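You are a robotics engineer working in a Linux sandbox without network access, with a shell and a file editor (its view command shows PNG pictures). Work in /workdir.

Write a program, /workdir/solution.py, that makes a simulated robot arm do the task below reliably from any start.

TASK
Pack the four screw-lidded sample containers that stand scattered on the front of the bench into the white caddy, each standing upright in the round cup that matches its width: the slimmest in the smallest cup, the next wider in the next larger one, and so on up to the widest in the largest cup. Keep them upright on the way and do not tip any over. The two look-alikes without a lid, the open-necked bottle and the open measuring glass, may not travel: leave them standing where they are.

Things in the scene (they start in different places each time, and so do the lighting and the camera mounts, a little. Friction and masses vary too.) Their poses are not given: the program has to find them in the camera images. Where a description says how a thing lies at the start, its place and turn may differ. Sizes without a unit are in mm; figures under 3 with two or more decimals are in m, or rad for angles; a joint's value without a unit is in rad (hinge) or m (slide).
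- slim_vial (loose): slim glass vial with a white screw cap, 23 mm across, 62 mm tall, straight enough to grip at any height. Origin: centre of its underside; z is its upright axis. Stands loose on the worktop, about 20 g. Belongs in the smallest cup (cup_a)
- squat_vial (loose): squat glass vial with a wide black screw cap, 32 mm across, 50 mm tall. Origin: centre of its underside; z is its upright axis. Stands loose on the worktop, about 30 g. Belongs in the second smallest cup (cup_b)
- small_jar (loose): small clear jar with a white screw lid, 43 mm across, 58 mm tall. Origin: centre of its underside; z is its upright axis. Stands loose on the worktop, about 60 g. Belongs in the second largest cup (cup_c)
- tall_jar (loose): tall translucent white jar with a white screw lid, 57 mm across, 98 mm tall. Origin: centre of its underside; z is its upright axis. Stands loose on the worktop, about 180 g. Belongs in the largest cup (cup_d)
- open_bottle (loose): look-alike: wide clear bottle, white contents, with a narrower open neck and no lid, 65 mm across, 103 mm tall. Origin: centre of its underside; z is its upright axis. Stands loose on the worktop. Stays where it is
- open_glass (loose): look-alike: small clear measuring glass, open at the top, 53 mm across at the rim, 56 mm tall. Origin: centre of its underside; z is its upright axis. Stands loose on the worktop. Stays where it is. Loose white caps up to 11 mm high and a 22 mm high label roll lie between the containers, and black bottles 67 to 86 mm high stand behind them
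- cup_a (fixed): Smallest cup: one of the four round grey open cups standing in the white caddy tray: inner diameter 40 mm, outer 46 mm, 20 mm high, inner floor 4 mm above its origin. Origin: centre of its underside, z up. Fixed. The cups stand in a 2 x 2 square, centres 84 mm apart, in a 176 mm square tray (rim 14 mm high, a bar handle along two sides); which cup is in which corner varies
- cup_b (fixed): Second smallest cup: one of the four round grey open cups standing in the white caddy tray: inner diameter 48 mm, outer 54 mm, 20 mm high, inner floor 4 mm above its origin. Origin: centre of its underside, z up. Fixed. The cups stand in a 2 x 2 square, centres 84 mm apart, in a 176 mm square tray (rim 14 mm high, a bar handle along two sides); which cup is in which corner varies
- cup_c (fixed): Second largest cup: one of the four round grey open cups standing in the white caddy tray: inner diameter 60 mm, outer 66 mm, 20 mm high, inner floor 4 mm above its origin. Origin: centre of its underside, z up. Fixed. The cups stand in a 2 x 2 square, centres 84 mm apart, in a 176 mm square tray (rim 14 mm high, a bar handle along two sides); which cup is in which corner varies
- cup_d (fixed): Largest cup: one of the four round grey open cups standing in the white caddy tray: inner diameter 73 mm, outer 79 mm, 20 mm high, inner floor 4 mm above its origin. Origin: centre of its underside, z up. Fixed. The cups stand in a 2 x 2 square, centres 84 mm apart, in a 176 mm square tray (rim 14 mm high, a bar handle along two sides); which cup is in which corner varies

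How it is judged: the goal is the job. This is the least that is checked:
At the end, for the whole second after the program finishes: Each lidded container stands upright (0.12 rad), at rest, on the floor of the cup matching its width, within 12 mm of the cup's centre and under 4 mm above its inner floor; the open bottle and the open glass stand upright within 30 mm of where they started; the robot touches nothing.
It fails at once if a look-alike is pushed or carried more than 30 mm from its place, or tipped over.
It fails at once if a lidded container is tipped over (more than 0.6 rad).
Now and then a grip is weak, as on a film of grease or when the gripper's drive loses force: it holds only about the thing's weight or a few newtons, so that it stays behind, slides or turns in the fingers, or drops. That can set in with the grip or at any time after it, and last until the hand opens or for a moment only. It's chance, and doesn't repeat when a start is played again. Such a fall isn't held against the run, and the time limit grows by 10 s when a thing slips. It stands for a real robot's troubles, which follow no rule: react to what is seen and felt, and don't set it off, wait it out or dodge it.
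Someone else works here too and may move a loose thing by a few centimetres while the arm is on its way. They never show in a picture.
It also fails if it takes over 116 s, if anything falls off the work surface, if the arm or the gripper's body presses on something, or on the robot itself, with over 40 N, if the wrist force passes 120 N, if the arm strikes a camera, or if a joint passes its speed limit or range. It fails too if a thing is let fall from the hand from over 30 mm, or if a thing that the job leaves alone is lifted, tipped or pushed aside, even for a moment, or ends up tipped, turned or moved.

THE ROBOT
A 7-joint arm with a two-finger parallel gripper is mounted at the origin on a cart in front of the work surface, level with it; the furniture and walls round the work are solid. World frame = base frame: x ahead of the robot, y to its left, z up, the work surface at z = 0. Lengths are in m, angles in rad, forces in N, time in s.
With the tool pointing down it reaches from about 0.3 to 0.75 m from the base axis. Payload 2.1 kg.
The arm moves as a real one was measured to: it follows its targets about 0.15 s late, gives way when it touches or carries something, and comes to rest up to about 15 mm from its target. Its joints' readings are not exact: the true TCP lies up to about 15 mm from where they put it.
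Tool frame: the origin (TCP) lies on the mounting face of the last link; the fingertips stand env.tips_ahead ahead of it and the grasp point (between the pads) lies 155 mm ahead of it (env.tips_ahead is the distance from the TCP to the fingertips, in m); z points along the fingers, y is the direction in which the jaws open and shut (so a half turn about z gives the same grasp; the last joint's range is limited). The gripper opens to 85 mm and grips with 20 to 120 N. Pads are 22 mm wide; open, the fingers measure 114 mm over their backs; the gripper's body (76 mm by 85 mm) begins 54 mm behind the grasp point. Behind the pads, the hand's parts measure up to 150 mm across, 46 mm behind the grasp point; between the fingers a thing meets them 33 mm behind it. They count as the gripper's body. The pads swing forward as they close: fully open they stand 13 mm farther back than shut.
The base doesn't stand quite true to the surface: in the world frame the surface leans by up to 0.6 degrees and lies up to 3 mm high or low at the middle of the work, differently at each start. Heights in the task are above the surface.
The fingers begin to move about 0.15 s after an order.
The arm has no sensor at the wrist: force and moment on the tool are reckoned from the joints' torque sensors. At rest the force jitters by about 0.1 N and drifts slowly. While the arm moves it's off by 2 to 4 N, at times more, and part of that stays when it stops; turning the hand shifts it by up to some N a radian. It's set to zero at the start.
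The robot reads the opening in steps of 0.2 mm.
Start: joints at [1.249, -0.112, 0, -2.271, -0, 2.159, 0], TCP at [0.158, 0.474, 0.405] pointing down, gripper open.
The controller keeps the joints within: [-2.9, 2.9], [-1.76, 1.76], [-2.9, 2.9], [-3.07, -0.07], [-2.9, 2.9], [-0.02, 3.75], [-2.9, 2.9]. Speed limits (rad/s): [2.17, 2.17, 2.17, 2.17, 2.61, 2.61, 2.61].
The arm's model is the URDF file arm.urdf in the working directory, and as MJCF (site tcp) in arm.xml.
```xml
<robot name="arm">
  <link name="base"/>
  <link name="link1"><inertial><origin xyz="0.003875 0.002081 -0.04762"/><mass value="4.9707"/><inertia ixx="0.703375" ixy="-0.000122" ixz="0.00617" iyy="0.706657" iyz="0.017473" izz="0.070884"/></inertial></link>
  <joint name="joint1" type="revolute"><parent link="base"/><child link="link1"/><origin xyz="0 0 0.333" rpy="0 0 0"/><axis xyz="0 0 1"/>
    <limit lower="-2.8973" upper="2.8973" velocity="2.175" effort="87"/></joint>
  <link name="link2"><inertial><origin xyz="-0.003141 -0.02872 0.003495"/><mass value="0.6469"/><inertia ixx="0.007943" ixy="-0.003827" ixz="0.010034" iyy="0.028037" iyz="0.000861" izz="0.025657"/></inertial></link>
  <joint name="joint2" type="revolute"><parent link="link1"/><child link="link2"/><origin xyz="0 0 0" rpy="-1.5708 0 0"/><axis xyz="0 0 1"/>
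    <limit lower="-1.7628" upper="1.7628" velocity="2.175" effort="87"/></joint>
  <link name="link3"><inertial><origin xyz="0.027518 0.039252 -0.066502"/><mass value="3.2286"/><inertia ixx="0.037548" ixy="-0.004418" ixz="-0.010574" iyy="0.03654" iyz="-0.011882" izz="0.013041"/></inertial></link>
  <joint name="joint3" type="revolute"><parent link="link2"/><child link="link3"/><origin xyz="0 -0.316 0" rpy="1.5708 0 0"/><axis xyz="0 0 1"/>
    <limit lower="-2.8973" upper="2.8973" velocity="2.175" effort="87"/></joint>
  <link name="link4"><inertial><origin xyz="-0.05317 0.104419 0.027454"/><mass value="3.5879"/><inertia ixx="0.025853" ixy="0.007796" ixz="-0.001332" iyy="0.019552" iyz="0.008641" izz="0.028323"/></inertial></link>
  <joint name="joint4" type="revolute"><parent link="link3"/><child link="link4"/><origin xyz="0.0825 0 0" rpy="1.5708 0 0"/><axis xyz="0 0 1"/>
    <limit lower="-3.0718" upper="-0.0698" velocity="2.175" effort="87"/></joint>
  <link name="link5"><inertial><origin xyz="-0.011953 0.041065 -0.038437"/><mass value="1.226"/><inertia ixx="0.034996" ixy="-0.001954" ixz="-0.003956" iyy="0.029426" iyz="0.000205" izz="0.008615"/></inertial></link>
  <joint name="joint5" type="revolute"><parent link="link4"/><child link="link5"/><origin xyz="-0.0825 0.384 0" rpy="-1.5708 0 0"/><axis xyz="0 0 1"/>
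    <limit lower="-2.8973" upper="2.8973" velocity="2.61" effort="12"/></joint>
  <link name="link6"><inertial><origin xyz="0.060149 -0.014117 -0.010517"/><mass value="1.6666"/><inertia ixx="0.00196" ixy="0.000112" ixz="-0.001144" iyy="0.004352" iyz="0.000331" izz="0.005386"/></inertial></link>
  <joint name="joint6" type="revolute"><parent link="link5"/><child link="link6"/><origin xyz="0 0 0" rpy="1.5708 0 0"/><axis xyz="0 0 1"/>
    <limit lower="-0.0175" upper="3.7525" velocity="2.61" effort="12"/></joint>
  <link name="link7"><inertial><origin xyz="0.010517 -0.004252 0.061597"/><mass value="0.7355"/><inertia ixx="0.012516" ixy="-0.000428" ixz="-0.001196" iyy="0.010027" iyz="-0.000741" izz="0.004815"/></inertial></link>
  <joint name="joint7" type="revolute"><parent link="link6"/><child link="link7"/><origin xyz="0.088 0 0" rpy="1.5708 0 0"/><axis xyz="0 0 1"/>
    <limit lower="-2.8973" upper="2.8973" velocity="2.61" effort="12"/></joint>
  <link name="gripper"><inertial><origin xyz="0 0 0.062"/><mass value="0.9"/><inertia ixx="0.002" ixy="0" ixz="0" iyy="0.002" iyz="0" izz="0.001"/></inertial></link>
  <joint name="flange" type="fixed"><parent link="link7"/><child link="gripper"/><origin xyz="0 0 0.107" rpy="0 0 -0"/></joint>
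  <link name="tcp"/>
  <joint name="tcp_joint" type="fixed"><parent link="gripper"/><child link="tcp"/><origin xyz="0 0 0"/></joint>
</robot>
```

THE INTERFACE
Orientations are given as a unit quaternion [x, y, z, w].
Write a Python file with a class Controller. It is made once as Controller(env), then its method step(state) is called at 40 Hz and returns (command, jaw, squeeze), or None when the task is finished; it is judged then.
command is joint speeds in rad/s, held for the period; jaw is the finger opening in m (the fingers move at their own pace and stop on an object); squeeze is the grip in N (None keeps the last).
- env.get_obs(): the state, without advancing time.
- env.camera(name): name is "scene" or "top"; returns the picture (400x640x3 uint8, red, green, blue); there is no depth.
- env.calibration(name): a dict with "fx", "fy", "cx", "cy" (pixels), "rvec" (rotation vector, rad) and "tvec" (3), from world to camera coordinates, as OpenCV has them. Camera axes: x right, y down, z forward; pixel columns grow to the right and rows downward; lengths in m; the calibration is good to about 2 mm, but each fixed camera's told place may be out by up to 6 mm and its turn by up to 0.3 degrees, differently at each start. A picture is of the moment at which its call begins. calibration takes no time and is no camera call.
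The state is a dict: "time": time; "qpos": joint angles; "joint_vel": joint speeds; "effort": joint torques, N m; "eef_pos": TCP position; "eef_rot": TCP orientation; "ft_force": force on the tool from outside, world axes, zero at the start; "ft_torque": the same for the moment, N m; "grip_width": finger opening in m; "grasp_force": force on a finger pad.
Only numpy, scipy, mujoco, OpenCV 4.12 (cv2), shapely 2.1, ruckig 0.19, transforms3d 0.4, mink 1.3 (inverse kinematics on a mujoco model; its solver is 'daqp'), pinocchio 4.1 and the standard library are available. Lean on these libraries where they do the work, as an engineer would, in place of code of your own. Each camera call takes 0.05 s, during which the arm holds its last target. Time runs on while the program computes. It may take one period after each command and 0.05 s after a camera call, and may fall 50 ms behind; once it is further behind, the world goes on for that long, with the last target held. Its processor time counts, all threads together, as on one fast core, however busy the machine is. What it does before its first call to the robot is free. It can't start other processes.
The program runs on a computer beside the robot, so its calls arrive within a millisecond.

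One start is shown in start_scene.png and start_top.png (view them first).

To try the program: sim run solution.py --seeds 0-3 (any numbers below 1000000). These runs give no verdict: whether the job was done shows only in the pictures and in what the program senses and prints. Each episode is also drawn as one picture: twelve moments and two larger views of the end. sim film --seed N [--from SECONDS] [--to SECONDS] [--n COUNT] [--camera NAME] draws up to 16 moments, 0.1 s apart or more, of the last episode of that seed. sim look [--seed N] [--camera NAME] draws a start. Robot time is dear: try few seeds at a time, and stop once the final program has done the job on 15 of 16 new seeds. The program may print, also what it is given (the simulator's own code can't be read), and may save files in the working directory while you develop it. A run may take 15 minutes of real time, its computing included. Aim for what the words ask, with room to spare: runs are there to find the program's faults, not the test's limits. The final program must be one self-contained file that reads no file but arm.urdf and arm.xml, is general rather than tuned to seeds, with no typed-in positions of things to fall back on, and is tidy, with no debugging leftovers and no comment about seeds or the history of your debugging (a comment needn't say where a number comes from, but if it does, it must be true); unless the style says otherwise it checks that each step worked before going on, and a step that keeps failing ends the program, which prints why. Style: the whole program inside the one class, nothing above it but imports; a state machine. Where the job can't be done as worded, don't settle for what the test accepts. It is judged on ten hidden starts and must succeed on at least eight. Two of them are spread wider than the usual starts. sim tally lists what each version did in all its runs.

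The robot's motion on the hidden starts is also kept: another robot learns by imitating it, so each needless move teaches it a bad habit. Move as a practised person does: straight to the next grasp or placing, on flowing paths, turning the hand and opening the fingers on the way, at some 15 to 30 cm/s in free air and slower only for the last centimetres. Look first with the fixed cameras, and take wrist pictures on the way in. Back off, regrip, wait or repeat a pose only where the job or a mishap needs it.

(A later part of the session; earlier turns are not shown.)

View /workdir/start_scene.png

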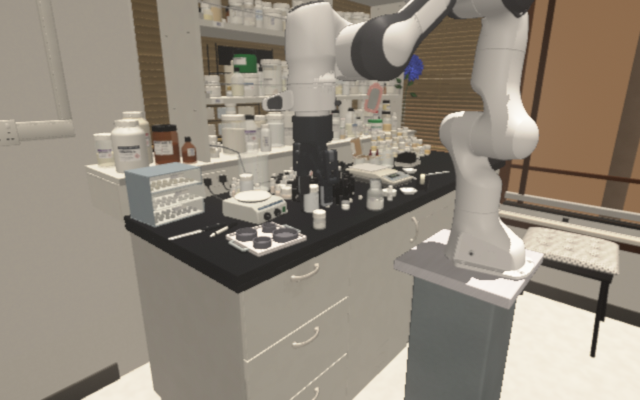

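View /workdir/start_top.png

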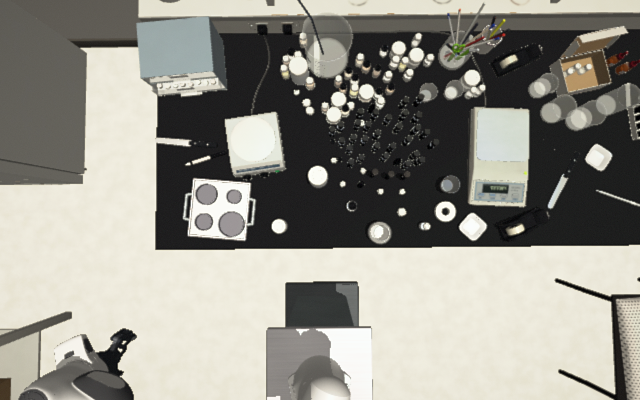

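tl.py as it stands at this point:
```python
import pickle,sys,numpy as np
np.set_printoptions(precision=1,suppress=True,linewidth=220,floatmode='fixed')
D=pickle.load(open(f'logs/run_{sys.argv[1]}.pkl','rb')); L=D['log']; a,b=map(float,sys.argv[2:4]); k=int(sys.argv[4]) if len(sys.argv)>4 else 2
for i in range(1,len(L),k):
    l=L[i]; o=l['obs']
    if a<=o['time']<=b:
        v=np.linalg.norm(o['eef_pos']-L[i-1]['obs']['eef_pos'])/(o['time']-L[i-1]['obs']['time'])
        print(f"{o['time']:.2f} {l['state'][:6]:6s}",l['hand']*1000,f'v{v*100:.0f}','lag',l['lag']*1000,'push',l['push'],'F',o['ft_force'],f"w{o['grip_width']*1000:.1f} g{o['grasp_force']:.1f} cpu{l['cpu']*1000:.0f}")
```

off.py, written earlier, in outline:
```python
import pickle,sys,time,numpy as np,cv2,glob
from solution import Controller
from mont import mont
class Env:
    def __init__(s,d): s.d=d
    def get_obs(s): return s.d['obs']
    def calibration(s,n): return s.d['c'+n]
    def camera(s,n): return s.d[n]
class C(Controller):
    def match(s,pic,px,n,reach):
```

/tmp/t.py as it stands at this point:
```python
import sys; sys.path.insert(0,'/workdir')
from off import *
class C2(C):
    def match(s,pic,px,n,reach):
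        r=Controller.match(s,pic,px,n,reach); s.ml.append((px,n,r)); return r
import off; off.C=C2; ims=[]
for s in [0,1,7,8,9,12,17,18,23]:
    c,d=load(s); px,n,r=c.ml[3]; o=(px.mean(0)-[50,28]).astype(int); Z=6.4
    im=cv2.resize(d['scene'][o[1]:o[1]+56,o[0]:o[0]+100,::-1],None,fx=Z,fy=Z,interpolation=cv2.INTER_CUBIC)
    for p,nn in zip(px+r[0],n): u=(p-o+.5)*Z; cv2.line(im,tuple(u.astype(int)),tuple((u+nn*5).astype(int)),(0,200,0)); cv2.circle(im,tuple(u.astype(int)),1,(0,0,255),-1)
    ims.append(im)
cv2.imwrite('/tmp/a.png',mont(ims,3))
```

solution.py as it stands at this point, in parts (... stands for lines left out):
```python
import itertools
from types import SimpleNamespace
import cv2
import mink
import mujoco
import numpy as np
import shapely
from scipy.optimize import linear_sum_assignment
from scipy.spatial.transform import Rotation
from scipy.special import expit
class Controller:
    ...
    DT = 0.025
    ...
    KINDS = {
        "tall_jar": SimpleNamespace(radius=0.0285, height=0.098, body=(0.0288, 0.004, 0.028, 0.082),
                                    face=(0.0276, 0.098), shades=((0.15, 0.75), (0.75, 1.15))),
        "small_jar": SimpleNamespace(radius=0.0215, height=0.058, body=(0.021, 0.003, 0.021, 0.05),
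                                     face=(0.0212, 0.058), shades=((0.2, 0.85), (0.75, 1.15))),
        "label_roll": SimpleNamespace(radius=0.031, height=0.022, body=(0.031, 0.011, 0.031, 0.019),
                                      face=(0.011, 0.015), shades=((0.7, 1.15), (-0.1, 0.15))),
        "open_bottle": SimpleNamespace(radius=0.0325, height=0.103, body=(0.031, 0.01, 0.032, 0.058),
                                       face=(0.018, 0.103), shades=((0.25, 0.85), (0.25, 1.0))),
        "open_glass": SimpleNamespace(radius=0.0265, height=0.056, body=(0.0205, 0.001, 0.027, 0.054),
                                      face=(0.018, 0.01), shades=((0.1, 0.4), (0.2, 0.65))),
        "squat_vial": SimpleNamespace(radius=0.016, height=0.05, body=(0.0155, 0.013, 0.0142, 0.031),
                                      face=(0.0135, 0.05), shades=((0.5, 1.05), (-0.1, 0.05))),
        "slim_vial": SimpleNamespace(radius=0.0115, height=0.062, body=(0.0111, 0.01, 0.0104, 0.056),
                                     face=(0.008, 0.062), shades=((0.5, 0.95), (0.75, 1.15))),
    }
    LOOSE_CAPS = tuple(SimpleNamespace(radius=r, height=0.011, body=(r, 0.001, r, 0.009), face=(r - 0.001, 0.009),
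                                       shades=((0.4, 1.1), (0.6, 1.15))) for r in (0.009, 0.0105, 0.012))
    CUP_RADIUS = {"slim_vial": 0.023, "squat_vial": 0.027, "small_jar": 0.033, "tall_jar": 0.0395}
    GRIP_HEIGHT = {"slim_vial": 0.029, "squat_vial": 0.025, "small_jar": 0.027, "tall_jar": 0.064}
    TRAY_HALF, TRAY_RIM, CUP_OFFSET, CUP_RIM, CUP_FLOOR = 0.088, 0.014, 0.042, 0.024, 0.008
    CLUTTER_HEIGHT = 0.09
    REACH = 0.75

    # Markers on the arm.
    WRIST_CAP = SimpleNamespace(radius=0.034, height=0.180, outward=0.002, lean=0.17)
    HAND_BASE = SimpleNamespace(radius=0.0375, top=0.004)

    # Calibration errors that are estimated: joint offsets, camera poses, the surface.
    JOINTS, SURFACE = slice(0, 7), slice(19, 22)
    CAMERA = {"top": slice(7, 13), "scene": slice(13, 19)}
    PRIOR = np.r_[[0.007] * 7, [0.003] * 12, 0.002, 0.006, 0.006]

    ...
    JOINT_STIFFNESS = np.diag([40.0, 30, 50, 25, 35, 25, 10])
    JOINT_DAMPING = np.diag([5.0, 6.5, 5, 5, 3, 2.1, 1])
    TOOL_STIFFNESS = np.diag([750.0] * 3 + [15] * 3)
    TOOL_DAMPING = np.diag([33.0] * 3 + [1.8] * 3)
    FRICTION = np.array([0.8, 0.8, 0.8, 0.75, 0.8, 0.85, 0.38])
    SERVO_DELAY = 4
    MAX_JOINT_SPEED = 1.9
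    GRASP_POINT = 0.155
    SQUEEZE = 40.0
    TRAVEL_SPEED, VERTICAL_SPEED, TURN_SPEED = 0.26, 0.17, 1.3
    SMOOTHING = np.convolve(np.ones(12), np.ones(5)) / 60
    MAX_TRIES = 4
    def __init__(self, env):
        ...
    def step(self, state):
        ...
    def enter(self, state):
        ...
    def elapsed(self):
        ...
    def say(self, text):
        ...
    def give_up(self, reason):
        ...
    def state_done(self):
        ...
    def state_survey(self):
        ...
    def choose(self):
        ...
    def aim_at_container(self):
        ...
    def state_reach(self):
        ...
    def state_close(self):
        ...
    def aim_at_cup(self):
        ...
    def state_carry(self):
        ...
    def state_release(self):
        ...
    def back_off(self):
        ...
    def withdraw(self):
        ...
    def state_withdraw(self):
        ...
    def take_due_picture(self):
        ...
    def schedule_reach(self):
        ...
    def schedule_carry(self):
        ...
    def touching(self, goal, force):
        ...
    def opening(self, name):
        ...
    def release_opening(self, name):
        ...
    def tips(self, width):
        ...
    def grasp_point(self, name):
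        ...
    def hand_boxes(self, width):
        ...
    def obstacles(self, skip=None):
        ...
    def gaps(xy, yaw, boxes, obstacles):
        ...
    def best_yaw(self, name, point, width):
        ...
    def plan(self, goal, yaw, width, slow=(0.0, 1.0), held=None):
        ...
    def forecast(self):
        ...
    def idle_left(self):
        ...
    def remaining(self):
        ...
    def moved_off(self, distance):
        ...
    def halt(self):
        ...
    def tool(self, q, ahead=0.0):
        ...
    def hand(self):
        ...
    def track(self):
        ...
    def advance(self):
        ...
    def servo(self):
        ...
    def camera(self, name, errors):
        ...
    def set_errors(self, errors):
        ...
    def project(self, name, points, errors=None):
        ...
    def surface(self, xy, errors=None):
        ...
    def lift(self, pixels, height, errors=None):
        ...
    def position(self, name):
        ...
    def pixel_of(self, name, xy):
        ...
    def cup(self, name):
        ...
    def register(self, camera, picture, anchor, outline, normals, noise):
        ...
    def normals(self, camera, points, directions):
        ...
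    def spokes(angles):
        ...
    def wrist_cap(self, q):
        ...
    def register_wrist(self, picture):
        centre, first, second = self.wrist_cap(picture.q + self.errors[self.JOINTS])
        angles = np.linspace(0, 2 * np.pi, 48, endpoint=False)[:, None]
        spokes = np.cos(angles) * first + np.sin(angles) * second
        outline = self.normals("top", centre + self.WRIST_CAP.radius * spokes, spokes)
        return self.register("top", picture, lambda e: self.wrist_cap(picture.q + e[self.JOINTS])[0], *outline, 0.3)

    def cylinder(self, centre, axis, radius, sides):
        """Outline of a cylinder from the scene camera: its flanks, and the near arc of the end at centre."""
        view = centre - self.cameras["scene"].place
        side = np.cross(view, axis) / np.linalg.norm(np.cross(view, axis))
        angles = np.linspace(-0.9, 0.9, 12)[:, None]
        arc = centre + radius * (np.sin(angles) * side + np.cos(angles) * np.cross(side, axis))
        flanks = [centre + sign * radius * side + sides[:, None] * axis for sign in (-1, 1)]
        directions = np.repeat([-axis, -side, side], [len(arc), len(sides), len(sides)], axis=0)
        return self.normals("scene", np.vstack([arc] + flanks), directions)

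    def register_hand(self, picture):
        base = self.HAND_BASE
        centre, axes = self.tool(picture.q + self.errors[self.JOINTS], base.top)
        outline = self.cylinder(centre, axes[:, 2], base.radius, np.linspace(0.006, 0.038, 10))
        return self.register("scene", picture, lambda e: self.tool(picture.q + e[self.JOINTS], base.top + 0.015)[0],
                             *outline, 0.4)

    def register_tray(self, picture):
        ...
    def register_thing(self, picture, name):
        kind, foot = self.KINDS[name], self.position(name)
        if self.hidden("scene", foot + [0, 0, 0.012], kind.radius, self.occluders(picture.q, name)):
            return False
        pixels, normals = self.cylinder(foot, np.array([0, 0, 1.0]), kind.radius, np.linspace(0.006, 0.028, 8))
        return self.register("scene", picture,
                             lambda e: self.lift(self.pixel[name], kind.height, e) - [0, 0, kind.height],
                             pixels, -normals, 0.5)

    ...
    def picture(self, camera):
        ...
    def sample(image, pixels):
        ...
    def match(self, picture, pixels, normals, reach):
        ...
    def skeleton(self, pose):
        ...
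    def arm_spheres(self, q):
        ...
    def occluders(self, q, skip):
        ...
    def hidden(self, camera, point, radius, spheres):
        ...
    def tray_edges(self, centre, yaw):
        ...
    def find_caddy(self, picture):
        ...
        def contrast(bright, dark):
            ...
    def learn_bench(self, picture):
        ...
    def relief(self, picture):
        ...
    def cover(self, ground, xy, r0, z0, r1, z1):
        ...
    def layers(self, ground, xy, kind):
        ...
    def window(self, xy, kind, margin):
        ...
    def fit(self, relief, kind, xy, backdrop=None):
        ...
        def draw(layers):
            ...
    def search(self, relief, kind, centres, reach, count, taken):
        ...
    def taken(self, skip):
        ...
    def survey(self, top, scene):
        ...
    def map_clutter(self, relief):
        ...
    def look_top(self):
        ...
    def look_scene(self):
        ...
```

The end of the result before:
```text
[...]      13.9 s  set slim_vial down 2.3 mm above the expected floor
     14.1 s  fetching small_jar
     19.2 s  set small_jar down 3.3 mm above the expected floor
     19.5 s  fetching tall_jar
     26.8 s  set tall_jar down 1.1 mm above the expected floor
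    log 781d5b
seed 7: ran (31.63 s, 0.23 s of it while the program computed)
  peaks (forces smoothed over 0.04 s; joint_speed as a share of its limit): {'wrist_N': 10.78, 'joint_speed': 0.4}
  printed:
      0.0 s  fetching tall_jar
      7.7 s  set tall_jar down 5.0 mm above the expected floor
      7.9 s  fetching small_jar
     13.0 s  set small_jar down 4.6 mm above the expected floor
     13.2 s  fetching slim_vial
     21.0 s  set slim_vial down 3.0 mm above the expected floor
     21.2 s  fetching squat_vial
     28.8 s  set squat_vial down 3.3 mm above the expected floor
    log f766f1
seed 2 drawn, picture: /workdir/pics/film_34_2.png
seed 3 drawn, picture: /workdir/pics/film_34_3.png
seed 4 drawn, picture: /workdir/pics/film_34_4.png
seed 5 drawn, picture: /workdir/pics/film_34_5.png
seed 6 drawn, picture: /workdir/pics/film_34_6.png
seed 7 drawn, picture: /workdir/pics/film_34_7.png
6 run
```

```bash
cd /workdir; python tl.py 2 1.3 6.2 4; python tl.py 3 1.7 2.1 2; python -c "
import pickle
from off import *
for s in (2,3):
    D=pickle.load(open(f'logs/run_{s}.pkl','rb')); print([(x['cam'],round(x['obs']['time'],2)) for x in D['shots'][:9]])
    c,d=load(s); print({n:c.position(n)*1000 for n in c.pixel})
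"; sim film --seed 2 --from 2 --to 6.5 --n 12
```

View /workdir/pics/film_34_2.png

```text
1.39 reach  [277.3 309.0 189.4] v26 lag [-0.5  0.5  0.7] push [-0.8 -0.7  1.8] F [ 0.4  0.5 -0.1] w56.9 g0.0 cpu26
1.54 reach  [299.1 278.0 178.9] v25 lag [-0.3  1.1  0.5] push [-0.9 -0.5  1.9] F [ 0.2 -1.0 -0.1] w56.9 g0.0 cpu1
1.64 reach  [312.6 259.3 173.2] v25 lag [ 1.1 -0.3 -0.6] push [-0.8 -0.5  1.8] F [-0.7 -0.4  0.2] w56.9 g0.0 cpu1
1.74 reach  [327.6 238.8 167.0] v27 lag [ 0.9 -0.1 -0.8] push [-0.6 -0.5  1.7] F [-0.8  0.2 -0.6] w56.9 g0.0 cpu1
1.89 reach  [351.0 206.4 156.9] v28 lag [-0.2  1.3 -0.4] push [-0.6 -0.4  1.6] F [0.4 0.1 0.5] w56.9 g0.0 cpu1
1.99 reach  [364.2 186.6 149.9] v24 lag [1.2 0.8 0.2] push [-0.5 -0.2  1.6] F [-0.3  0.9 -0.2] w56.9 g0.0 cpu1
2.09 reach  [378.3 167.3 143.7] v26 lag [ 1.7 -0.3 -0.0] push [-0.3 -0.2  1.6] F [-1.0 -0.1 -0.5] w56.9 g0.0 cpu1
2.19 reach  [393.6 146.8 137.7] v27 lag [ 1.0 -0.0 -0.5] push [-0.1 -0.3  1.6] F [-0.8  0.2  1.3] w56.9 g0.0 cpu1
2.29 reach  [409.0 126.0 131.5] v26 lag [ 0.4  0.4 -0.8] push [ 0.0 -0.2  1.5] F [-0.2  0.7  0.5] w56.9 g0.0 cpu1
2.39 reach  [423.9 105.4 125.0] v26 lag [ 0.1  0.4 -0.7] push [ 0.0 -0.2  1.4] F [ 0.6 -0.3  0.3] w56.9 g0.0 cpu1
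2.49 reach  [438.5  85.5 118.5] v26 lag [ 0.2  0.2 -0.6] push [ 0.1 -0.1  1.3] F [-0.1  0.5 -1.2] w56.9 g0.0 cpu6
2.69 reach  [464.4  47.8 103.4] v20 lag [-0.9  2.2 -1.4] push [0.0 0.1 1.1] F [ 0.9 -1.7  2.0] w56.9 g0.0 cpu2
2.79 reach  [470.4  39.6  91.7] v15 lag [-0.6  1.5 -1.8] push [-0.1  0.4  0.9] F [ 1.6 -1.0  1.5] w56.9 g0.0 cpu2
2.89 reach  [471.6  38.6  77.2] v15 lag [ 0.4 -0.4 -0.6] push [-0.1  0.4  0.7] F [-0.0  0.2 -0.8] w56.9 g0.0 cpu1
2.99 reach  [471.4  38.8  64.3] v12 lag [ 1.0 -1.1  0.8] push [0.0 0.3 0.8] F [ 0.9 -0.4 -0.9] w56.9 g0.0 cpu1
3.09 reach  [471.3  38.7  55.2] v8 lag [ 1.3 -1.3  1.1] push [0.2 0.1 0.9] F [ 0.5 -0.9 -0.2] w56.9 g0.0 cpu1
3.19 close  [471.2  38.7  49.6] v5 lag [ 1.3 -1.3  0.7] push [ 0.4 -0.1  1.1] F [ 0.6 -0.7  0.4] w56.9 g0.0 cpu1
3.29 close  [471.4  38.7  46.7] v2 lag [ 1.2 -1.3  0.1] push [ 0.6 -0.3  1.1] F [ 1.0 -0.7  0.5] w56.9 g0.0 cpu1
3.39 close  [471.5  38.7  46.3] v0 lag [ 1.1 -1.3 -0.4] push [ 0.8 -0.5  1.1] F [ 1.4 -0.9  1.2] w47.6 g0.0 cpu1
3.49 close  [471.5  38.7  46.3] v0 lag [ 1.0 -1.3 -0.5] push [ 0.9 -0.7  1.0] F [ 1.3 -0.9  1.0] w32.5 g0.0 cpu1
3.59 carry  [471.7  38.7  46.5] v1 lag [ 0.8 -1.3 -0.7] push [ 1.1 -0.9  0.9] F [ 1.0 -1.1  3.5] w19.2 g36.0 cpu4
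3.69 carry  [472.1  38.6  46.7] v0 lag [ 0.4 -1.2 -0.8] push [ 1.1 -1.1  0.8] F [ 1.2 -1.0  0.9] w19.0 g36.3 cpu1
3.79 carry  [472.4  38.5  47.5] v2 lag [ 0.2 -1.0  0.8] push [ 1.2 -1.2  0.8] F [ 1.1 -1.0  0.2] w19.0 g36.3 cpu1
3.89 carry  [472.7  38.3  53.3] v8 lag [-0.1 -0.8  2.8] push [ 1.2 -1.4  1.1] F [ 0.8 -0.5 -1.1] w19.0 g36.3 cpu1
3.99 carry  [473.1  38.1  66.2] v16 lag [-0.5 -0.7  3.2] push [ 1.1 -1.5  1.6] F [ 0.8 -0.2 -1.5] w19.0 g36.3 cpu1
4.09 carry  [473.7  39.2  83.4] v17 lag [-1.1  1.1  0.9] push [ 1.0 -1.4  1.9] F [ 1.1 -1.9  0.9] w19.0 g36.3 cpu0
4.19 carry  [474.7  48.2  95.9] v16 lag [-1.9  2.7 -1.5] push [ 0.7 -1.1  1.7] F [-0.2 -2.2  1.8] w19.0 g36.3 cpu1
4.29 carry  [474.7  68.1 100.2] v24 lag [-1.5  2.0 -1.4] push [ 0.5 -0.8  1.5] F [ 0.8 -1.6  0.6] w19.0 g36.3 cpu1
4.39 carry  [474.0  95.4  99.5] v28 lag [-0.5 -0.2 -0.1] push [ 0.4 -0.6  1.4] F [ 1.2 -0.2  0.4] w19.0 g36.3 cpu2
4.49 carry  [473.9 122.5  98.5] v26 lag [ 0.2 -1.3  0.9] push [ 0.4 -0.8  1.5] F [ 0.3  1.2 -1.1] w19.0 g36.3 cpu2
4.59 carry  [474.5 147.6  98.8] v25 lag [ 0.1 -0.4  0.7] push [ 0.4 -0.9  1.6] F [ 0.2  0.3 -0.1] w19.0 g36.3 cpu1
4.69 carry  [475.2 172.5  99.5] v25 lag [-0.2  0.7  0.0] push [ 0.4 -0.9  1.7] F [ 0.3 -1.0  0.6] w19.0 g36.3 cpu1
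4.79 carry  [475.6 198.1 100.0] v26 lag [-0.2  1.1 -0.5] push [ 0.3 -0.7  1.6] F [ 1.3 -0.2 -0.4] w19.0 g36.3 cpu1
4.89 carry  [475.8 224.2 100.2] v26 lag [ 0.1  1.0 -0.7] push [ 0.3 -0.6  1.5] F [ 0.7 -0.1 -0.2] w19.0 g36.3 cpu1
4.99 carry  [476.7 250.6  99.9] v26 lag [ 0.3  0.7 -0.6] push [ 0.4 -0.4  1.4] F [ 0.1  1.1 -0.8] w19.0 g36.3 cpu25
5.14 carry  [477.0 290.2  99.6] v25 lag [ 0.6  0.1 -0.3] push [ 0.4 -0.4  1.4] F [-0.2  0.4  0.1] w19.0 g36.3 cpu1
5.24 carry  [477.4 314.8  99.5] v25 lag [0.5 1.9 0.1] push [ 0.5 -0.2  1.4] F [-0.9  0.2 -0.2] w19.0 g36.3 cpu6
5.39 carry  [477.9 353.5  99.5] v23 lag [ 0.3 -1.2 -1.6] push [ 0.6 -0.2  1.2] F [-0.9  3.2  1.0] w19.0 g36.3 cpu1
5.49 carry  [477.5 368.9  93.2] v14 lag [ 0.9 -1.7 -1.9] push [ 0.6 -0.5  0.9] F [-1.0  2.5  1.1] w19.0 g36.3 cpu1
5.59 carry  [477.7 373.5  82.5] v11 lag [ 0.8 -0.2  0.0] push [ 0.8 -0.6  0.8] F [-0.6  2.9  0.0] w19.0 g36.3 cpu1
5.69 releas [478.7 373.6  74.2] v3 lag [-0.2  0.3  0.1] push [ 0.8 -0.5  1.0] F [-1.7  1.6 12.3] w19.0 g35.7 cpu1
5.79 releas [480.2 374.8  75.5] v1 lag [-1.6 -0.8 -0.7] push [ 0.6 -0.6  0.8] F [0.4 1.8 1.9] w18.7 g36.5 cpu1
5.89 reach  [479.5 374.3  73.7] v2 lag [-1.0 -0.3  1.2] push [ 0.5 -0.7  0.8] F [0.1 1.3 0.7] w28.4 g0.0 cpu13
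5.99 reach  [479.5 374.2  73.5] v0 lag [-0.9 -0.2  1.4] push [ 0.3 -0.7  1.0] F [-0.3  1.4  1.2] w43.3 g0.0 cpu2
6.09 reach  [479.0 373.9  74.4] v2 lag [-0.5  0.1  2.9] push [ 0.2 -0.7  1.4] F [-0.1  2.0 -0.6] w45.0 g0.0 cpu2
6.19 reach  [478.5 373.3  81.1] v9 lag [ 0.1 -0.0  3.5] push [ 0.2 -0.7  1.8] F [-0.4  1.8 -1.0] w45.0 g0.0 cpu1
1.70 reach  [313.6 229.2 165.6] v27 lag [ 0.6 -0.1 -0.3] push [-0.7 -0.5  1.9] F [-1.9  0.5 -0.7] w77.0 g0.0 cpu1
1.75 reach  [321.1 219.4 162.4] v27 lag [ 0.4  0.5 -0.3] push [-0.6 -0.5  1.9] F [-1.1 -0.4 -0.0] w77.0 g0.0 cpu8
1.85 reach  [335.1 197.4 155.4] v28 lag [-0.1  1.5 -0.3] push [-0.6 -0.4  1.8] F [ 0.1 -1.0 -1.1] w77.0 g0.0 cpu1
1.90 reach  [341.4 187.0 151.9] v24 lag [ 0.3  1.2 -0.3] push [-0.6 -0.3  1.8] F [-1.2 -0.3 -1.6] w77.0 g0.0 cpu1
1.95 reach  [347.3 177.6 148.6] v23 lag [ 1.0 -0.2 -0.5] push [-0.5 -0.3  1.8] F [-1.2 -0.3 -0.7] w77.0 g0.0 cpu0
2.00 reach  [353.4 167.4 145.0] v25 lag [ 1.5 -0.8 -0.5] push [-0.4 -0.4  1.7] F [-1.1  0.3 -0.8] w77.0 g0.0 cpu1
2.05 reach  [359.9 156.6 141.3] v27 lag [ 1.6 -0.7 -0.4] push [-0.3 -0.4  1.7] F [-1.6  0.0 -2.0] w77.0 g0.0 cpu1
2.10 reach  [366.6 145.3 137.5] v27 lag [ 1.5 -0.2 -0.2] push [-0.2 -0.4  1.7] F [-2.2 -0.1 -1.7] w77.0 g0.0 cpu1
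[('top', 0.0), ('scene', 0.05), ('top', 1.39), ('scene', 1.79), ('scene', 2.49), ('top', 2.59), ('top', 4.99), ('scene', 5.24), ('scene', 7.19)]
{'tall_jar': array([ 470.7 , -167.11,   -1.62]), 'small_jar': array([ 446.04, -399.55,   -2.76]), 'label_roll': array([ 577.01, -359.68,   -2.45]), 'open_bottle': array([513.36, -70.02,  -1.12]), 'open_glass': array([ 438.61, -258.71,   -2.09]), 'squat_vial': array([521.48,  85.73,  -0.36]), 'slim_vial': array([474.04,  38.28,  -0.63])}
[('top', 0.0), ('scene', 0.05), ('top', 1.35), ('scene', 1.75), ('scene', 2.48), ('top', 2.55), ('top', 4.62), ('scene', 4.88), ('scene', 6.97)]
{'tall_jar': array([ 565.88, -387.91,   -0.  ]), 'small_jar': array([453.39,  11.58,  -0.29]), 'label_roll': array([ 451.5 , -401.72,    0.01]), 'open_bottle': array([ 440.93, -296.54,   -0.06]), 'open_glass': array([ 436.91, -190.32,   -0.14]), 'squat_vial': array([489.53, -65.8 ,  -0.23]), 'slim_vial': array([541.47,   0.71,  -0.28])}
picture: /workdir/pics/part_0_2.png
```

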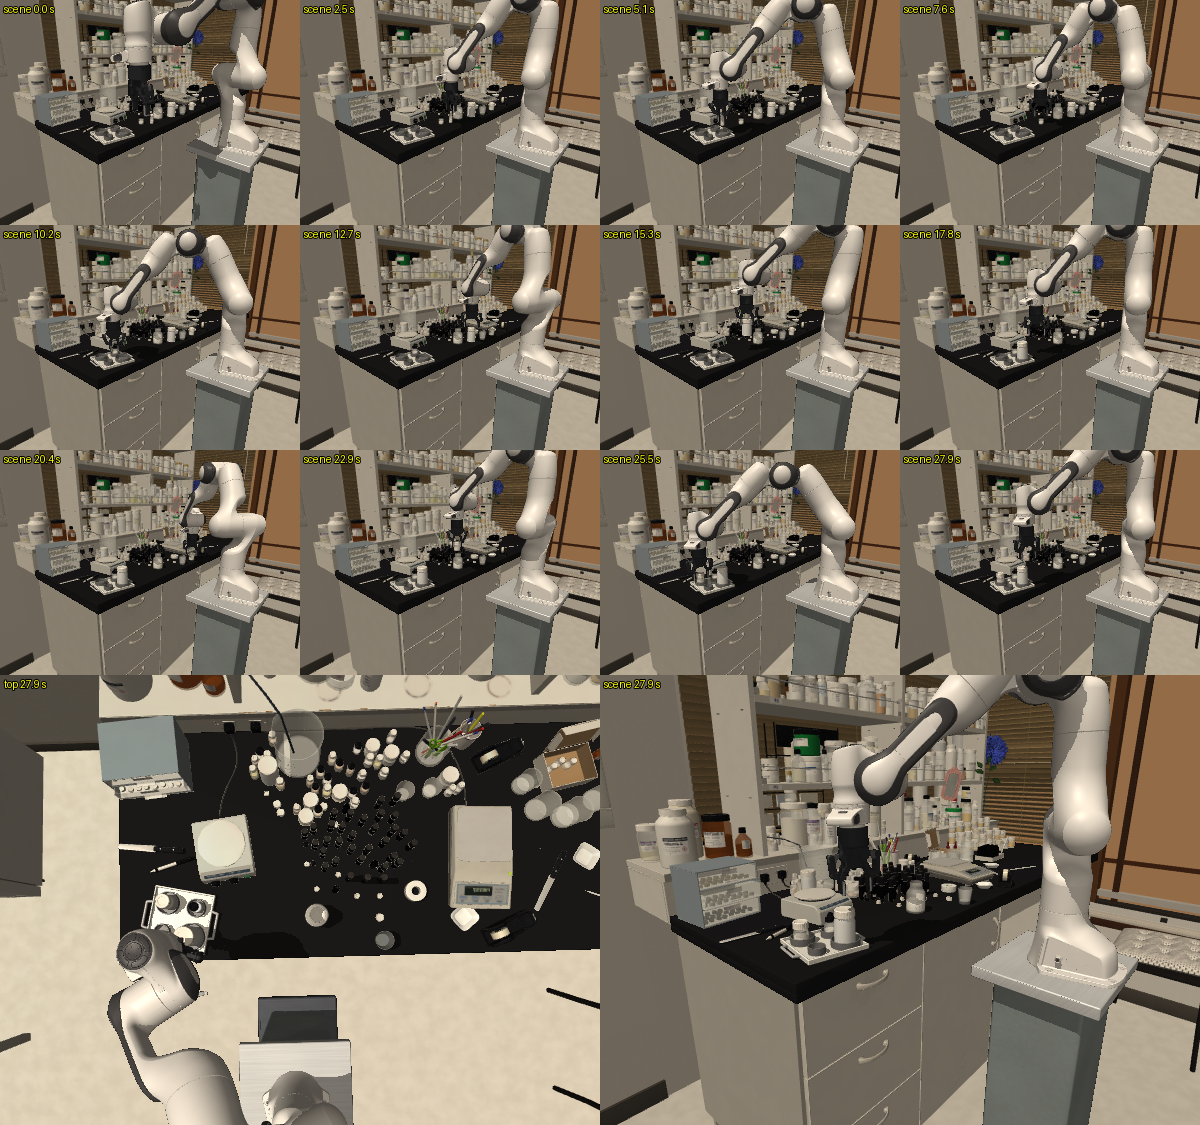

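```bash
cd /workdir; cat > rp.py <<'E'
from off import *
from types import SimpleNamespace as NS
def open_run(seed):
    D=pickle.load(open(f'logs/run_{seed}.pkl','rb')); S=D['shots']
    d=dict(top=S[0]['im'],scene=S[1]['im'],ctop=D['ctop'],cscene=D['cscene'],obs=S[0]['obs']); c=C(Env(d)); c.ml=[]; c.survey(c.picture('top'),c.picture('scene'))
    for s in S: s['pic']=NS(grey=cv2.cvtColor(s['im'],cv2.COLOR_RGB2GRAY).astype(np.float32),q=np.array(s['obs']['qpos']))
    return c,D
E
cat > /tmp/t.py <<'E'
import sys; sys.path.insert(0,'/workdir')
from rp import *
ims=[]
for seed in (2,3,5):
  c,D=open_run(seed)
  for s in [s for s in D['shots'][2:] if s['cam']=='top' and s['state']=='reach'][1:]:
    c.set_errors(s['errors']); c.pixel=s['pixel']; u=s['pixel'][s['job']]; o=(u-[80,55]).astype(int); Z=3
    im=cv2.resize(s['im'][o[1]:o[1]+130,o[0]:o[0]+130,::-1],None,fx=Z,fy=Z,interpolation=cv2.INTER_CUBIC); T=lambda u:tuple(((u-o+.5)*Z).astype(int))
    for sp in c.arm_spheres(s['pic'].q): cv2.circle(im,T(c.project('top',sp[:3])),int(sp[3]*436/(1.35-sp[2])*Z),(0,200,0))
    cv2.circle(im,T(u),int(c.KINDS[s['job']].radius/.003*Z),(0,0,255)); cv2.putText(im,f"{seed} {s['obs']['time']:.1f}",(5,15),0,.5,(0,0,255)); ims.append(im)
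cv2.imwrite('/tmp/a.png',mont(ims,4))
E
python /tmp/t.py
```

View /tmp/a.png

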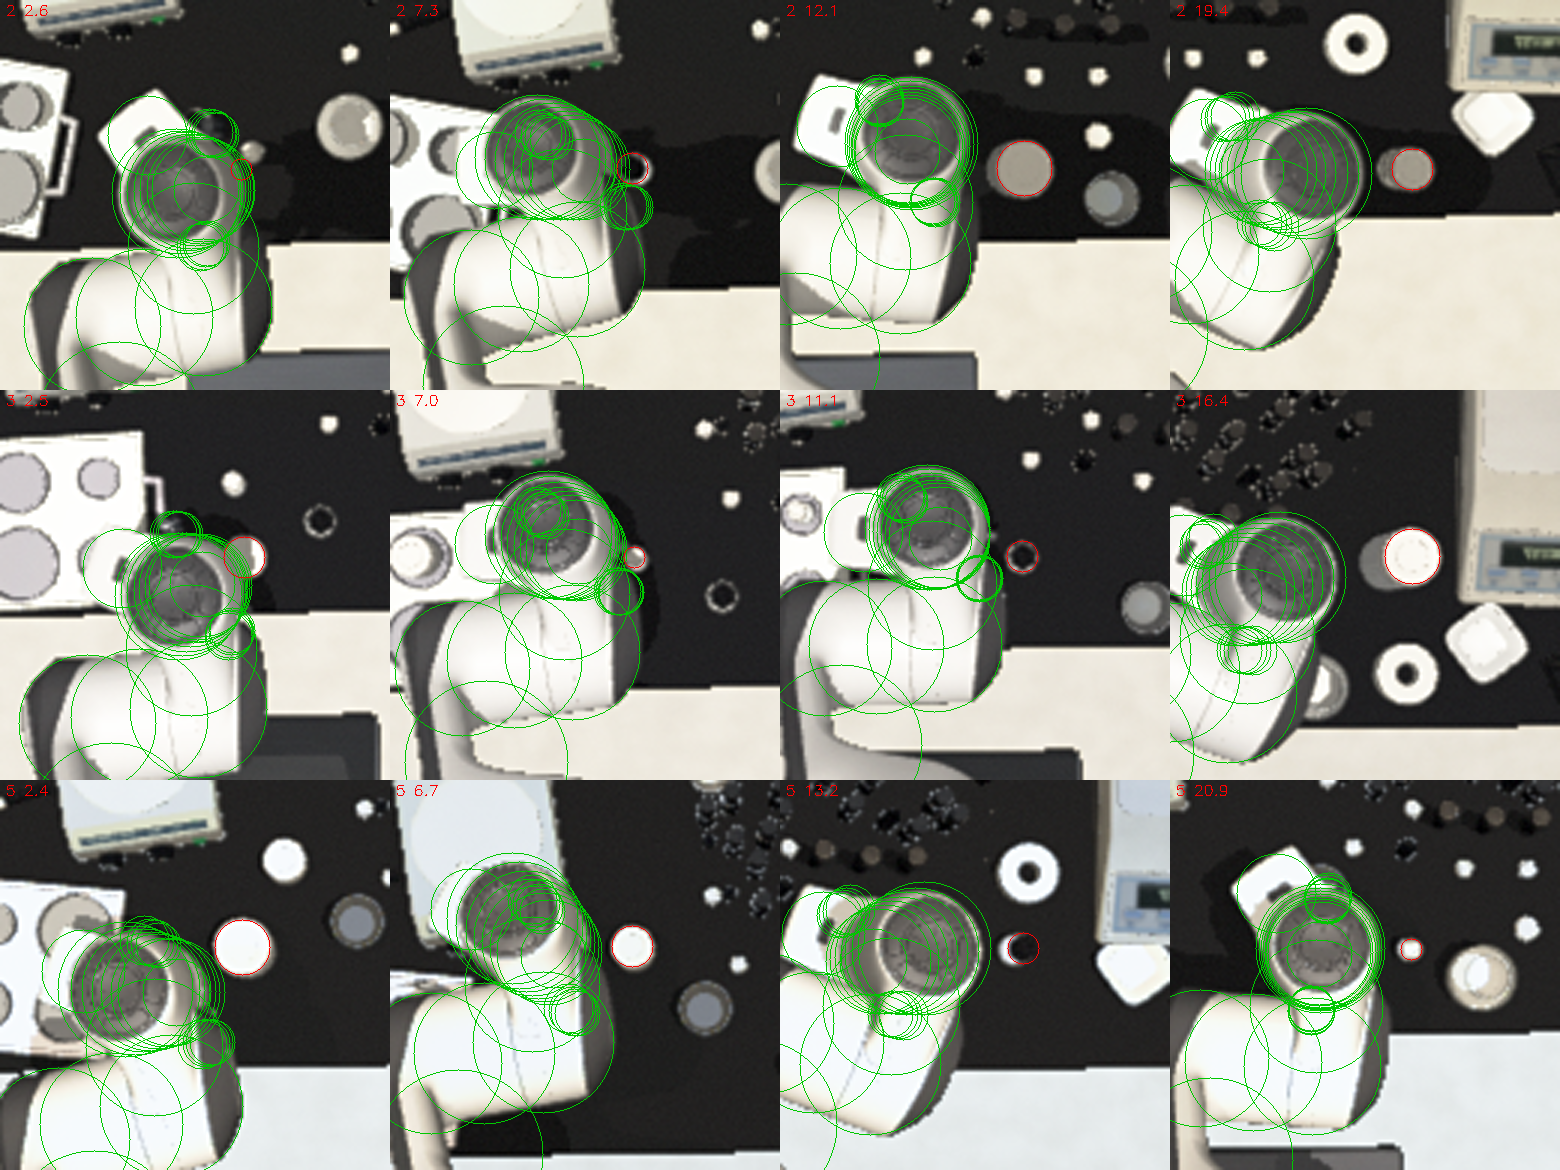

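```bash
cd /workdir; python - <<'E'
s=open('solution.py').read()
s=s.replace("HAND_BASE = SimpleNamespace(radius=0.0375, top=0.004)","HAND_BASE = SimpleNamespace(radius=0.0375, flange=0.0315)")
s=s.replace("def cylinder(self, centre, axis, radius, sides):","def cylinder(self, centre, axis, end_radius, radius, sides):").replace("arc = centre + radius * (","arc = centre + end_radius * (")
s=s.replace("self.errors[self.JOINTS], base.top)","self.errors[self.JOINTS])").replace("axes[:, 2], base.radius, np.linspace(0.006, 0.038, 10))","axes[:, 2], base.flange, base.radius, np.linspace(0.012, 0.042, 10))").replace("base.top + 0.015","0.015")
s=s.replace("np.array([0, 0, 1.0]), kind.radius, np.linspace(0.006, 0.028, 8))","np.array([0, 0, 1.0]), kind.radius, kind.radius, np.linspace(0.006, 0.028, 8))")
open('solution.py','w').write(s)
E
cat > ba.py <<'E'
from rp import *
import off, mujoco
from scipy.optimize import least_squares
from scipy.sparse import lil_matrix
np.set_printoptions(precision=2,suppress=True,linewidth=220)
class CB(C):
    def register(s,camera,picture,anchor,outline,normals,noise):
        e=s.project(camera,anchor(s.errors)); s.ml=[]; ok=Controller.register(s,camera,picture,anchor,outline,normals,noise); r=s.ml[-1][2]
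        s.last=(None if r is None else e+r[0],ok,anchor,r); s.all=getattr(s,'all',[])+[s.last]; return ok
off.C=CB; import rp; rp.C=CB
def extract(seed):
    c,D=open_run(seed); M=[]; S=D['shots']; L=D['log']
    for i,(u,ok,an,r) in enumerate(c.all):
        if not ok: continue
        if i==1: M.append(('base',S[1]['pic'].q,np.zeros(7),u))
        else:
            h=c.TRAY_RIM if i==0 else None; P=an(c.errors); M.append(('tie',an,u,.3 if i==0 else .5))
    inn=[]
    for s in S[2:]:
        ok=(c.register_wrist if s['cam']=='top' else c.register_hand)(s['pic']); inn.append((s['cam'][0],None if c.last[3] is None else tuple(c.last[3][0].round(1).tolist()),ok))
        if ok: M.append(('cap' if s['cam']=='top' else 'base',s['pic'].q,s['obs']['joint_vel'],c.last[0]))
    if '-v' in sys.argv: print(seed,inn)
    picks={}
    for i in range(1,len(L)-8):
        n=L[i]['job']
        if L[i]['state']=='carry' and L[i-1]['state']=='close':
            px=[s for s in S if s['obs']['time']<L[i]['obs']['time']+.5 and n in s['pixel']][-1]['pixel'][n]; picks[n]=(L[i]['obs']['qpos'],px)
        if L[i]['state']=='release' and L[i-1]['state']!='release':
            j=i
            while L[j+1]['obs']['grip_width']<L[i]['obs']['grip_width']+.002: j+=1
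            fits=[]
            for s in S:
                if s['cam']=='top' and s['obs']['time']>L[i]['obs']['time']+.5 and not c.hidden('top',c.cup(n)+[0,0,.04],c.KINDS[n].radius+.008,c.arm_spheres(s['pic'].q)):
                    fits.append(c.fit(c.relief(s['pic']),c.KINDS[n],c.cup(n)[:2],c.empty_caddy))
            px=c.project('top',np.r_[min(fits,key=lambda f:f[0])[1],c.KINDS[n].height+c.surface(c.cup(n)[:2])]) if fits else None
            M.append(('place',n,picks[n],L[i]['obs']['qpos'],L[j]['obs']['qpos'],px))
    return c,M
seeds=[int(a) for a in sys.argv[1:] if a.isdigit()]; RUN=[extract(s) for s in seeds]
names=['cap_h','cap_out','cap_side','floor','lat']+[f'q{i}' for i in range(1,8)]+['sag','tie_v']; NG=len(names)
def grav(c,q): c.data.qpos[:]=q; c.data.qvel[:]=0; mujoco.mj_forward(c.model,c.data); return c.data.qfrc_bias.copy()
GC={}
def res_run(g,e,c,M,tag=None):
    out=[(e/c.PRIOR)]; e=e.copy(); e[:7]+=g[5:12]; T=['prior']
    def Q(q,v=0):
        k=tuple(q)
        if k not in GC: GC[k]=grav(c,q)
        return q+e[:7]+v*g[4]-g[12]*GC[k]/30
    for m in M:
        if m[0]=='tie': r=(c.project('scene',m[1](e)+[0,0,g[13]*(m[3]>.4)],e)-m[2])/m[3]
        elif m[0]=='base': r=(c.project('scene',c.tool(Q(m[1],m[2]),.015)[0],e)-m[3])/.35
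        elif m[0]=='cap':
            p,R=c.tool(Q(m[1],m[2]),-(c.WRIST_CAP.height+g[0])); X=c.data.xmat[6].reshape(3,3); r=(c.project('top',p+X[:,0]*(c.WRIST_CAP.outward+g[1])+X[:,2]*g[2],e)-m[3])/.3
        else:
            _,n,(qp,px),qc,qr,pl=m; h=c.KINDS[n].height; hp,Rp=c.tool(Q(qp),.155); hc,_=c.tool(Q(qc),.155); hr,Rr=c.tool(Q(qr),.155); o=c.lift(px,h,e)
            r=[((hc[2]-c.surface(hc[:2],e))-(hp[2]-c.surface(hp[:2],e))-c.CUP_FLOOR-g[3])/.001,0,0]
            if pl is not None:
                o2=c.lift(pl,h+c.CUP_FLOOR+g[3],e); r[1]=(o2-hr)[:2]@Rr[:2,1]/.001; r[2]=((o2-hr)[:2]@Rr[:2,0]-(o-hp)[:2]@Rp[:2,0])/.0015
        out.append(np.array(r)); T.append(m[0])
    if tag is not None:
        for t,r in zip(T,out): tag.setdefault(t,[]).append(r)
    return np.concatenate(out)
def solve(free):
    gs=np.where([n in free for n in names],.05,1e-6)
    def res(x,tag=None): return np.concatenate([x[:NG]/gs]+[res_run(x[:NG],x[NG+22*i:NG+22*i+22],c,M,tag) for i,(c,M) in enumerate(RUN)])
    x=np.r_[np.zeros(NG),np.concatenate([c.errors for c,M in RUN])]; sz=[len(res_run(x[:NG],c.errors,c,M)) for c,M in RUN]
    r0=res(x); J=np.zeros((len(r0),len(x)))
    for k in range(NG): dx=np.zeros(len(x)); dx[k]=1e-5; J[:,k]=(res(x+dx)-r0)/1e-5
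    o=NG
    for i,(c,M) in enumerate(RUN):
        e=x[NG+22*i:NG+22*i+22]
        for k in range(22): J[o:o+sz[i],NG+22*i+k]=(res_run(x[:NG],e+1e-5*np.eye(22)[k],c,M)-r0[o:o+sz[i]])/1e-5
        o+=sz[i]
    dx=np.zeros(len(x))
    for it in range(15):
        r=r0+J@dx; w=1/(1+(r/3)**2); w[:NG]=1; H=J.T@(J*w[:,None]); dx=-np.linalg.solve(H,J.T@(w*r0))
    x=x+dx; tag={}; r=res(x,tag); sd=np.sqrt(np.diag(np.linalg.inv(H)))
    print('cost',round((9*np.log1p((r/3)**2)).sum()),len(r),*[f'{n}={x[i]*1000:.1f}({sd[i]*1000:.1f})' for i,n in enumerate(names) if n in free])
    for t,v in tag.items():
        if t!='prior': v=np.array(v); print('   ',t,len(v),'med',np.median(v,0),'mad',1.48*np.median(np.abs(v-np.median(v,0)),0),'max',np.abs(v).max(0))
    return x
if __name__=='__main__':
    solve(['floor']); b=['cap_h','cap_out','cap_side','floor','lat','tie_v']; solve(b); solve(b+['sag']); x=solve(b+[f'q{i}' for i in range(1,7)]); print(x[NG:].reshape(-1,22)*1000)
E
python ba.py 0 1 2 3 4 5 6 7 -v
```

```text
0 [('t', (1.8, -2.5), True), ('s', (-0.0, 0.5), True), ('t', (0.4, 0.8), True), ('s', (0.1, 1.3), True), ('t', (0.1, -0.2), True), ('s', (-0.5, 0.5), True), ('t', (-0.0, 0.1), True), ('s', (-0.4, 0.4), True), ('t', (0.1, -0.0), True), ('s', (-0.4, 0.2), True), ('t', (-0.1, 0.1), True), ('s', (-0.1, 0.3), True), ('t', (0.0, 0.0), True), ('s', (-0.2, 0.2), True), ('t', (0.0, 0.0), True), ('s', (-0.3, -0.0), True), ('t', (0.0, -0.1), True), ('s', (-0.2, -0.2), True), ('t', (-0.1, 0.0), True), ('s', (-0.0, 0.1), True)]
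1 [('t', (-1.1, 1.4), True), ('s', (-0.5, 0.1), True), ('t', (-0.2, 1.6), True), ('s', (-0.7, 0.1), True), ('t', (0.0, -0.2), True), ('s', (-0.1, -0.2), True), ('t', (-0.0, 0.3), True), ('s', (-0.3, 0.5), True), ('t', (0.1, -0.1), True), ('s', (0.3, -0.1), True), ('t', (0.1, -0.0), True), ('s', (-0.0, -0.2), True), ('t', (0.4, -0.1), True), ('s', (0.1, -0.2), True), ('t', (-0.0, 0.1), True), ('s', (-0.2, 0.1), True), ('t', (0.1, 0.0), True), ('s', (0.0, 0.1), True), ('t', (-0.0, 0.0), True), ('s', (0.2, -0.3), True)]
2 [('t', (-0.2, -0.8), True), ('s', (-0.1, 0.2), True), ('s', (-0.2, -0.1), True), ('t', (0.2, 0.5), True), ('t', (0.8, -0.6), True), ('s', (-0.5, -0.0), True), ('s', (-0.3, -0.0), True), ('t', (-0.5, -0.2), True), ('t', (0.6, -0.2), True), ('s', (-0.4, 0.0), True), ('t', (-0.5, 0.1), True), ('s', (0.1, -0.2), True), ('t', (0.7, -0.2), True), ('s', (-0.3, -0.4), True), ('t', (-0.5, 0.1), True), ('s', (-0.4, 0.1), True), ('t', (0.3, -0.1), True), ('s', (-0.3, -0.3), True), ('t', (-0.3, -0.3), True), ('s', (-0.2, 0.3), True)]
3 [('t', (1.3, -1.7), True), ('s', (-0.8, -0.5), True), ('s', (0.2, -0.9), True), ('t', (-0.0, 0.6), True), ('t', (0.1, -0.0), True), ('s', (-0.2, -0.2), True), ('s', (-0.2, -0.4), True), ('t', (-0.0, 0.0), True), ('t', (0.1, 0.0), True), ('s', (0.1, 0.2), True), ('t', (-0.1, -0.1), True), ('s', (0.3, 0.1), True), ('t', (0.0, 0.1), True), ('s', (0.1, 0.2), True), ('t', (-0.3, 0.1), True), ('s', (-0.3, -0.1), True), ('t', (0.0, -0.1), True), ('s', (-0.2, 0.1), True), ('t', (0.0, 0.2), True), ('s', (0.2, -0.4), True)]
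4 [('t', (0.5, -1.2), True), ('s', (-0.5, 0.5), True), ('t', (0.1, 1.7), True), ('s', (-0.5, 0.2), True), ('t', (0.5, 0.4), True), ('s', (-0.3, 0.1), True), ('t', (-0.0, 0.2), True), ('s', (-0.7, 0.7), True), ('t', (0.0, 0.1), True), ('s', (0.0, -0.0), True), ('t', (-0.0, -0.0), True), ('s', (-0.2, 0.1), True), ('t', (-0.0, 0.2), True), ('s', (-0.0, 0.3), True), ('t', (-0.3, 0.5), True), ('s', (-0.1, 0.3), True), ('t', (0.0, -0.0), True), ('s', (0.3, 0.2), True), ('t', (-0.0, 0.0), True), ('s', (0.2, 0.1), True)]
5 [('t', (1.0, -1.9), True), ('s', (-0.6, 0.2), True), ('t', (-0.6, 0.8), True), ('s', (-0.5, 0.2), True), ('t', (-0.0, 0.3), True), ('s', (-0.4, -0.1), True), ('t', (0.1, -0.1), True), ('s', (-0.2, 0.2), True), ('t', (0.0, 0.2), True), ('s', (-0.2, 0.0), True), ('t', (-0.4, 0.6), True), ('s', (-0.1, -0.2), True), ('t', (0.1, -0.0), True), ('s', (-0.1, -0.0), True), ('t', (0.1, 0.2), True), ('s', (-0.1, 0.2), True), ('t', (0.2, 0.1), True), ('s', (-0.3, 0.1), True), ('t', (0.0, 0.0), True), ('s', (-0.4, -0.1), True)]
6 [('t', (0.8, -0.8), True), ('s', (-1.1, -0.2), True), ('t', (-0.2, 0.1), True), ('s', (-0.5, 0.0), True), ('t', (0.4, -0.1), True), ('s', (-0.1, 0.1), True), ('t', (0.2, 0.6), True), ('s', (0.0, 0.6), True), ('t', (0.3, -0.2), True), ('s', (-0.1, -0.1), True), ('t', (0.0, -0.0), True), ('s', (0.5, 0.4), True), ('t', (-0.1, 0.0), True), ('s', (-0.3, -0.1), True), ('t', (-0.1, 0.2), True), ('s', (-0.3, -0.2), True), ('t', (0.0, -0.1), True), ('s', (0.4, 0.3), True), ('t', (0.1, 0.2), True), ('s', (-0.0, 0.0), True)]
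7 [('t', (1.9, 1.2), True), ('s', (-1.2, 0.2), True), ('t', (0.0, 0.5), True), ('s', (-0.7, 0.4), True), ('t', (0.1, -0.2), True), ('s', (-0.5, 0.2), True), ('t', (-0.1, -0.1), True), ('s', (-0.4, -0.0), True), ('t', (-0.0, 0.0), True), ('s', (-0.2, 0.1), True), ('t', (-0.1, 0.3), True), ('s', (-0.1, -0.0), True), ('t', (-0.0, -0.2), True), ('s', (-0.0, 0.0), True), ('t', (-0.2, 0.2), True), ('s', (0.4, 0.3), True), ('t', (0.1, 0.0), True), ('s', (-0.2, 0.1), True), ('t', (0.1, 0.1), True), ('s', (-0.3, -0.1), True)]
cost 275 666 floor=2.2(0.4)
    tie 22 med [-0.31  0.03] mad [0.32 0.59] max [1.12 1.87]
    base 88 med [ 0.13 -0.08] mad [0.44 0.55] max [1.38 1.28]
    cap 80 med [-0.02  0.01] mad [0.29 0.37] max [1.91 1.58]
    place 32 med [ 0.01 -0.04 -0.04] mad [0.25 0.64 0.52] max [14.96 10.45  4.98]
cost 241 666 cap_h=2.4(1.1) cap_out=-2.1(0.6) cap_side=2.3(0.5) floor=2.2(0.4) lat=-0.7(0.3) tie_v=0.4(0.8)
    tie 22 med [0.06 0.01] mad [0.24 0.6 ] max [0.62 1.73]
    base 88 med [ 0.03 -0.11] mad [0.46 0.53] max [1.6  1.19]
    cap 80 med [-0.01 -0.03] mad [0.36 0.33] max [1.58 1.49]
    place 32 med [ 0.02 -0.08  0.02] mad [0.22 0.69 0.5 ] max [14.91 10.25  4.63]
cost 235 666 cap_h=1.6(1.1) cap_out=-1.6(0.6) cap_side=2.5(0.5) floor=1.9(0.5) lat=-0.7(0.3) sag=2.0(0.8) tie_v=0.7(0.8)
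    tie 22 med [0.01 0.04] mad [0.24 0.58] max [0.69 1.77]
    base 88 med [ 0.04 -0.04] mad [0.48 0.59] max [1.58 1.27]
    cap 80 med [ 0.03 -0.01] mad [0.35 0.31] max [1.56 1.36]
    place 32 med [ 0.12 -0.01 -0.01] mad [0.22 0.67 0.54] max [14.77 10.17  4.65]
cost 218 666 cap_h=2.6(1.1) cap_out=-3.4(0.9) cap_side=0.7(1.3) floor=2.4(0.4) lat=-0.5(0.3) q1=-1.8(4.0) q2=5.0(2.8) q3=7.1(4.1) q4=-5.4(3.2) q5=12.5(8.2) q6=-10.6(4.8) tie_v=0.3(0.8)
    tie 22 med [ 0.14 -0.02] mad [0.34 0.57] max [0.65 1.7 ]
    base 88 med [ 0.02 -0.08] mad [0.39 0.52] max [1.63 1.22]
    cap 80 med [-0.   -0.03] mad [0.28 0.31] max [1.74 1.24]
    place 32 med [-0.02 -0.07  0.03] mad [0.24 0.58 0.31] max [14.88  9.72  5.19]
[[-0.42  1.42 -0.58  1.67  1.35 -1.3   0.08 -2.23 -1.66 -0.32 -0.21 -1.7  -2.52  3.93  2.29 -3.54  4.7   0.82 -2.67  2.25 -0.21  4.3 ]
 [ 1.36 -0.44 -1.14 -1.24 -0.61  0.35  0.09  1.57 -2.2   1.41  3.51  1.18 -0.95 -1.35  1.14  1.29  2.84 -1.    1.19 -0.16 -1.96 -1.16]
 [-4.89  0.35  5.42  0.37 -4.73  0.36 -0.28 -2.43 -0.52 -0.34  0.38 -1.68 -2.63  1.73 -1.66  2.33  4.07 -0.41  0.15 -1.17  0.53  6.94]
 [ 0.14  0.21  0.86  1.75 -0.34 -2.34  0.02 -0.73  1.   -0.05 -2.98  0.09  0.15 -0.41 -1.71  1.02 -2.71 -3.56  1.26 -2.92  4.34  0.21]
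 [ 0.3  -1.08 -1.   -1.68  1.49  0.91  0.27  1.62 -1.35  4.63  1.48  1.85 -4.58  0.03  1.24 -2.79  1.11 -1.53  2.97  1.91 -2.19 -2.64]
 [-0.1  -0.09 -1.58 -1.68  1.71 -1.78  0.06 -0.54 -0.81  3.34  0.66  0.12 -1.82 -1.15 -2.59 -2.23 -0.89 -1.52  3.81 -0.53 -0.12  7.  ]
 [ 1.22 -0.05  0.1   1.33  0.08  1.11 -0.02 -0.14  0.69 -0.12 -1.31  0.21  1.15 -1.99 -0.98 -2.52 -0.14 -3.26  1.65  1.83 -1.07  1.25]
 [ 2.14 -0.22 -1.6  -0.63  1.09  2.47 -0.04  1.69  1.08  0.44  0.46 -2.41  2.42  0.78 -0.    1.39  0.88  0.56 -2.22  0.68  1.13  6.53]]
```

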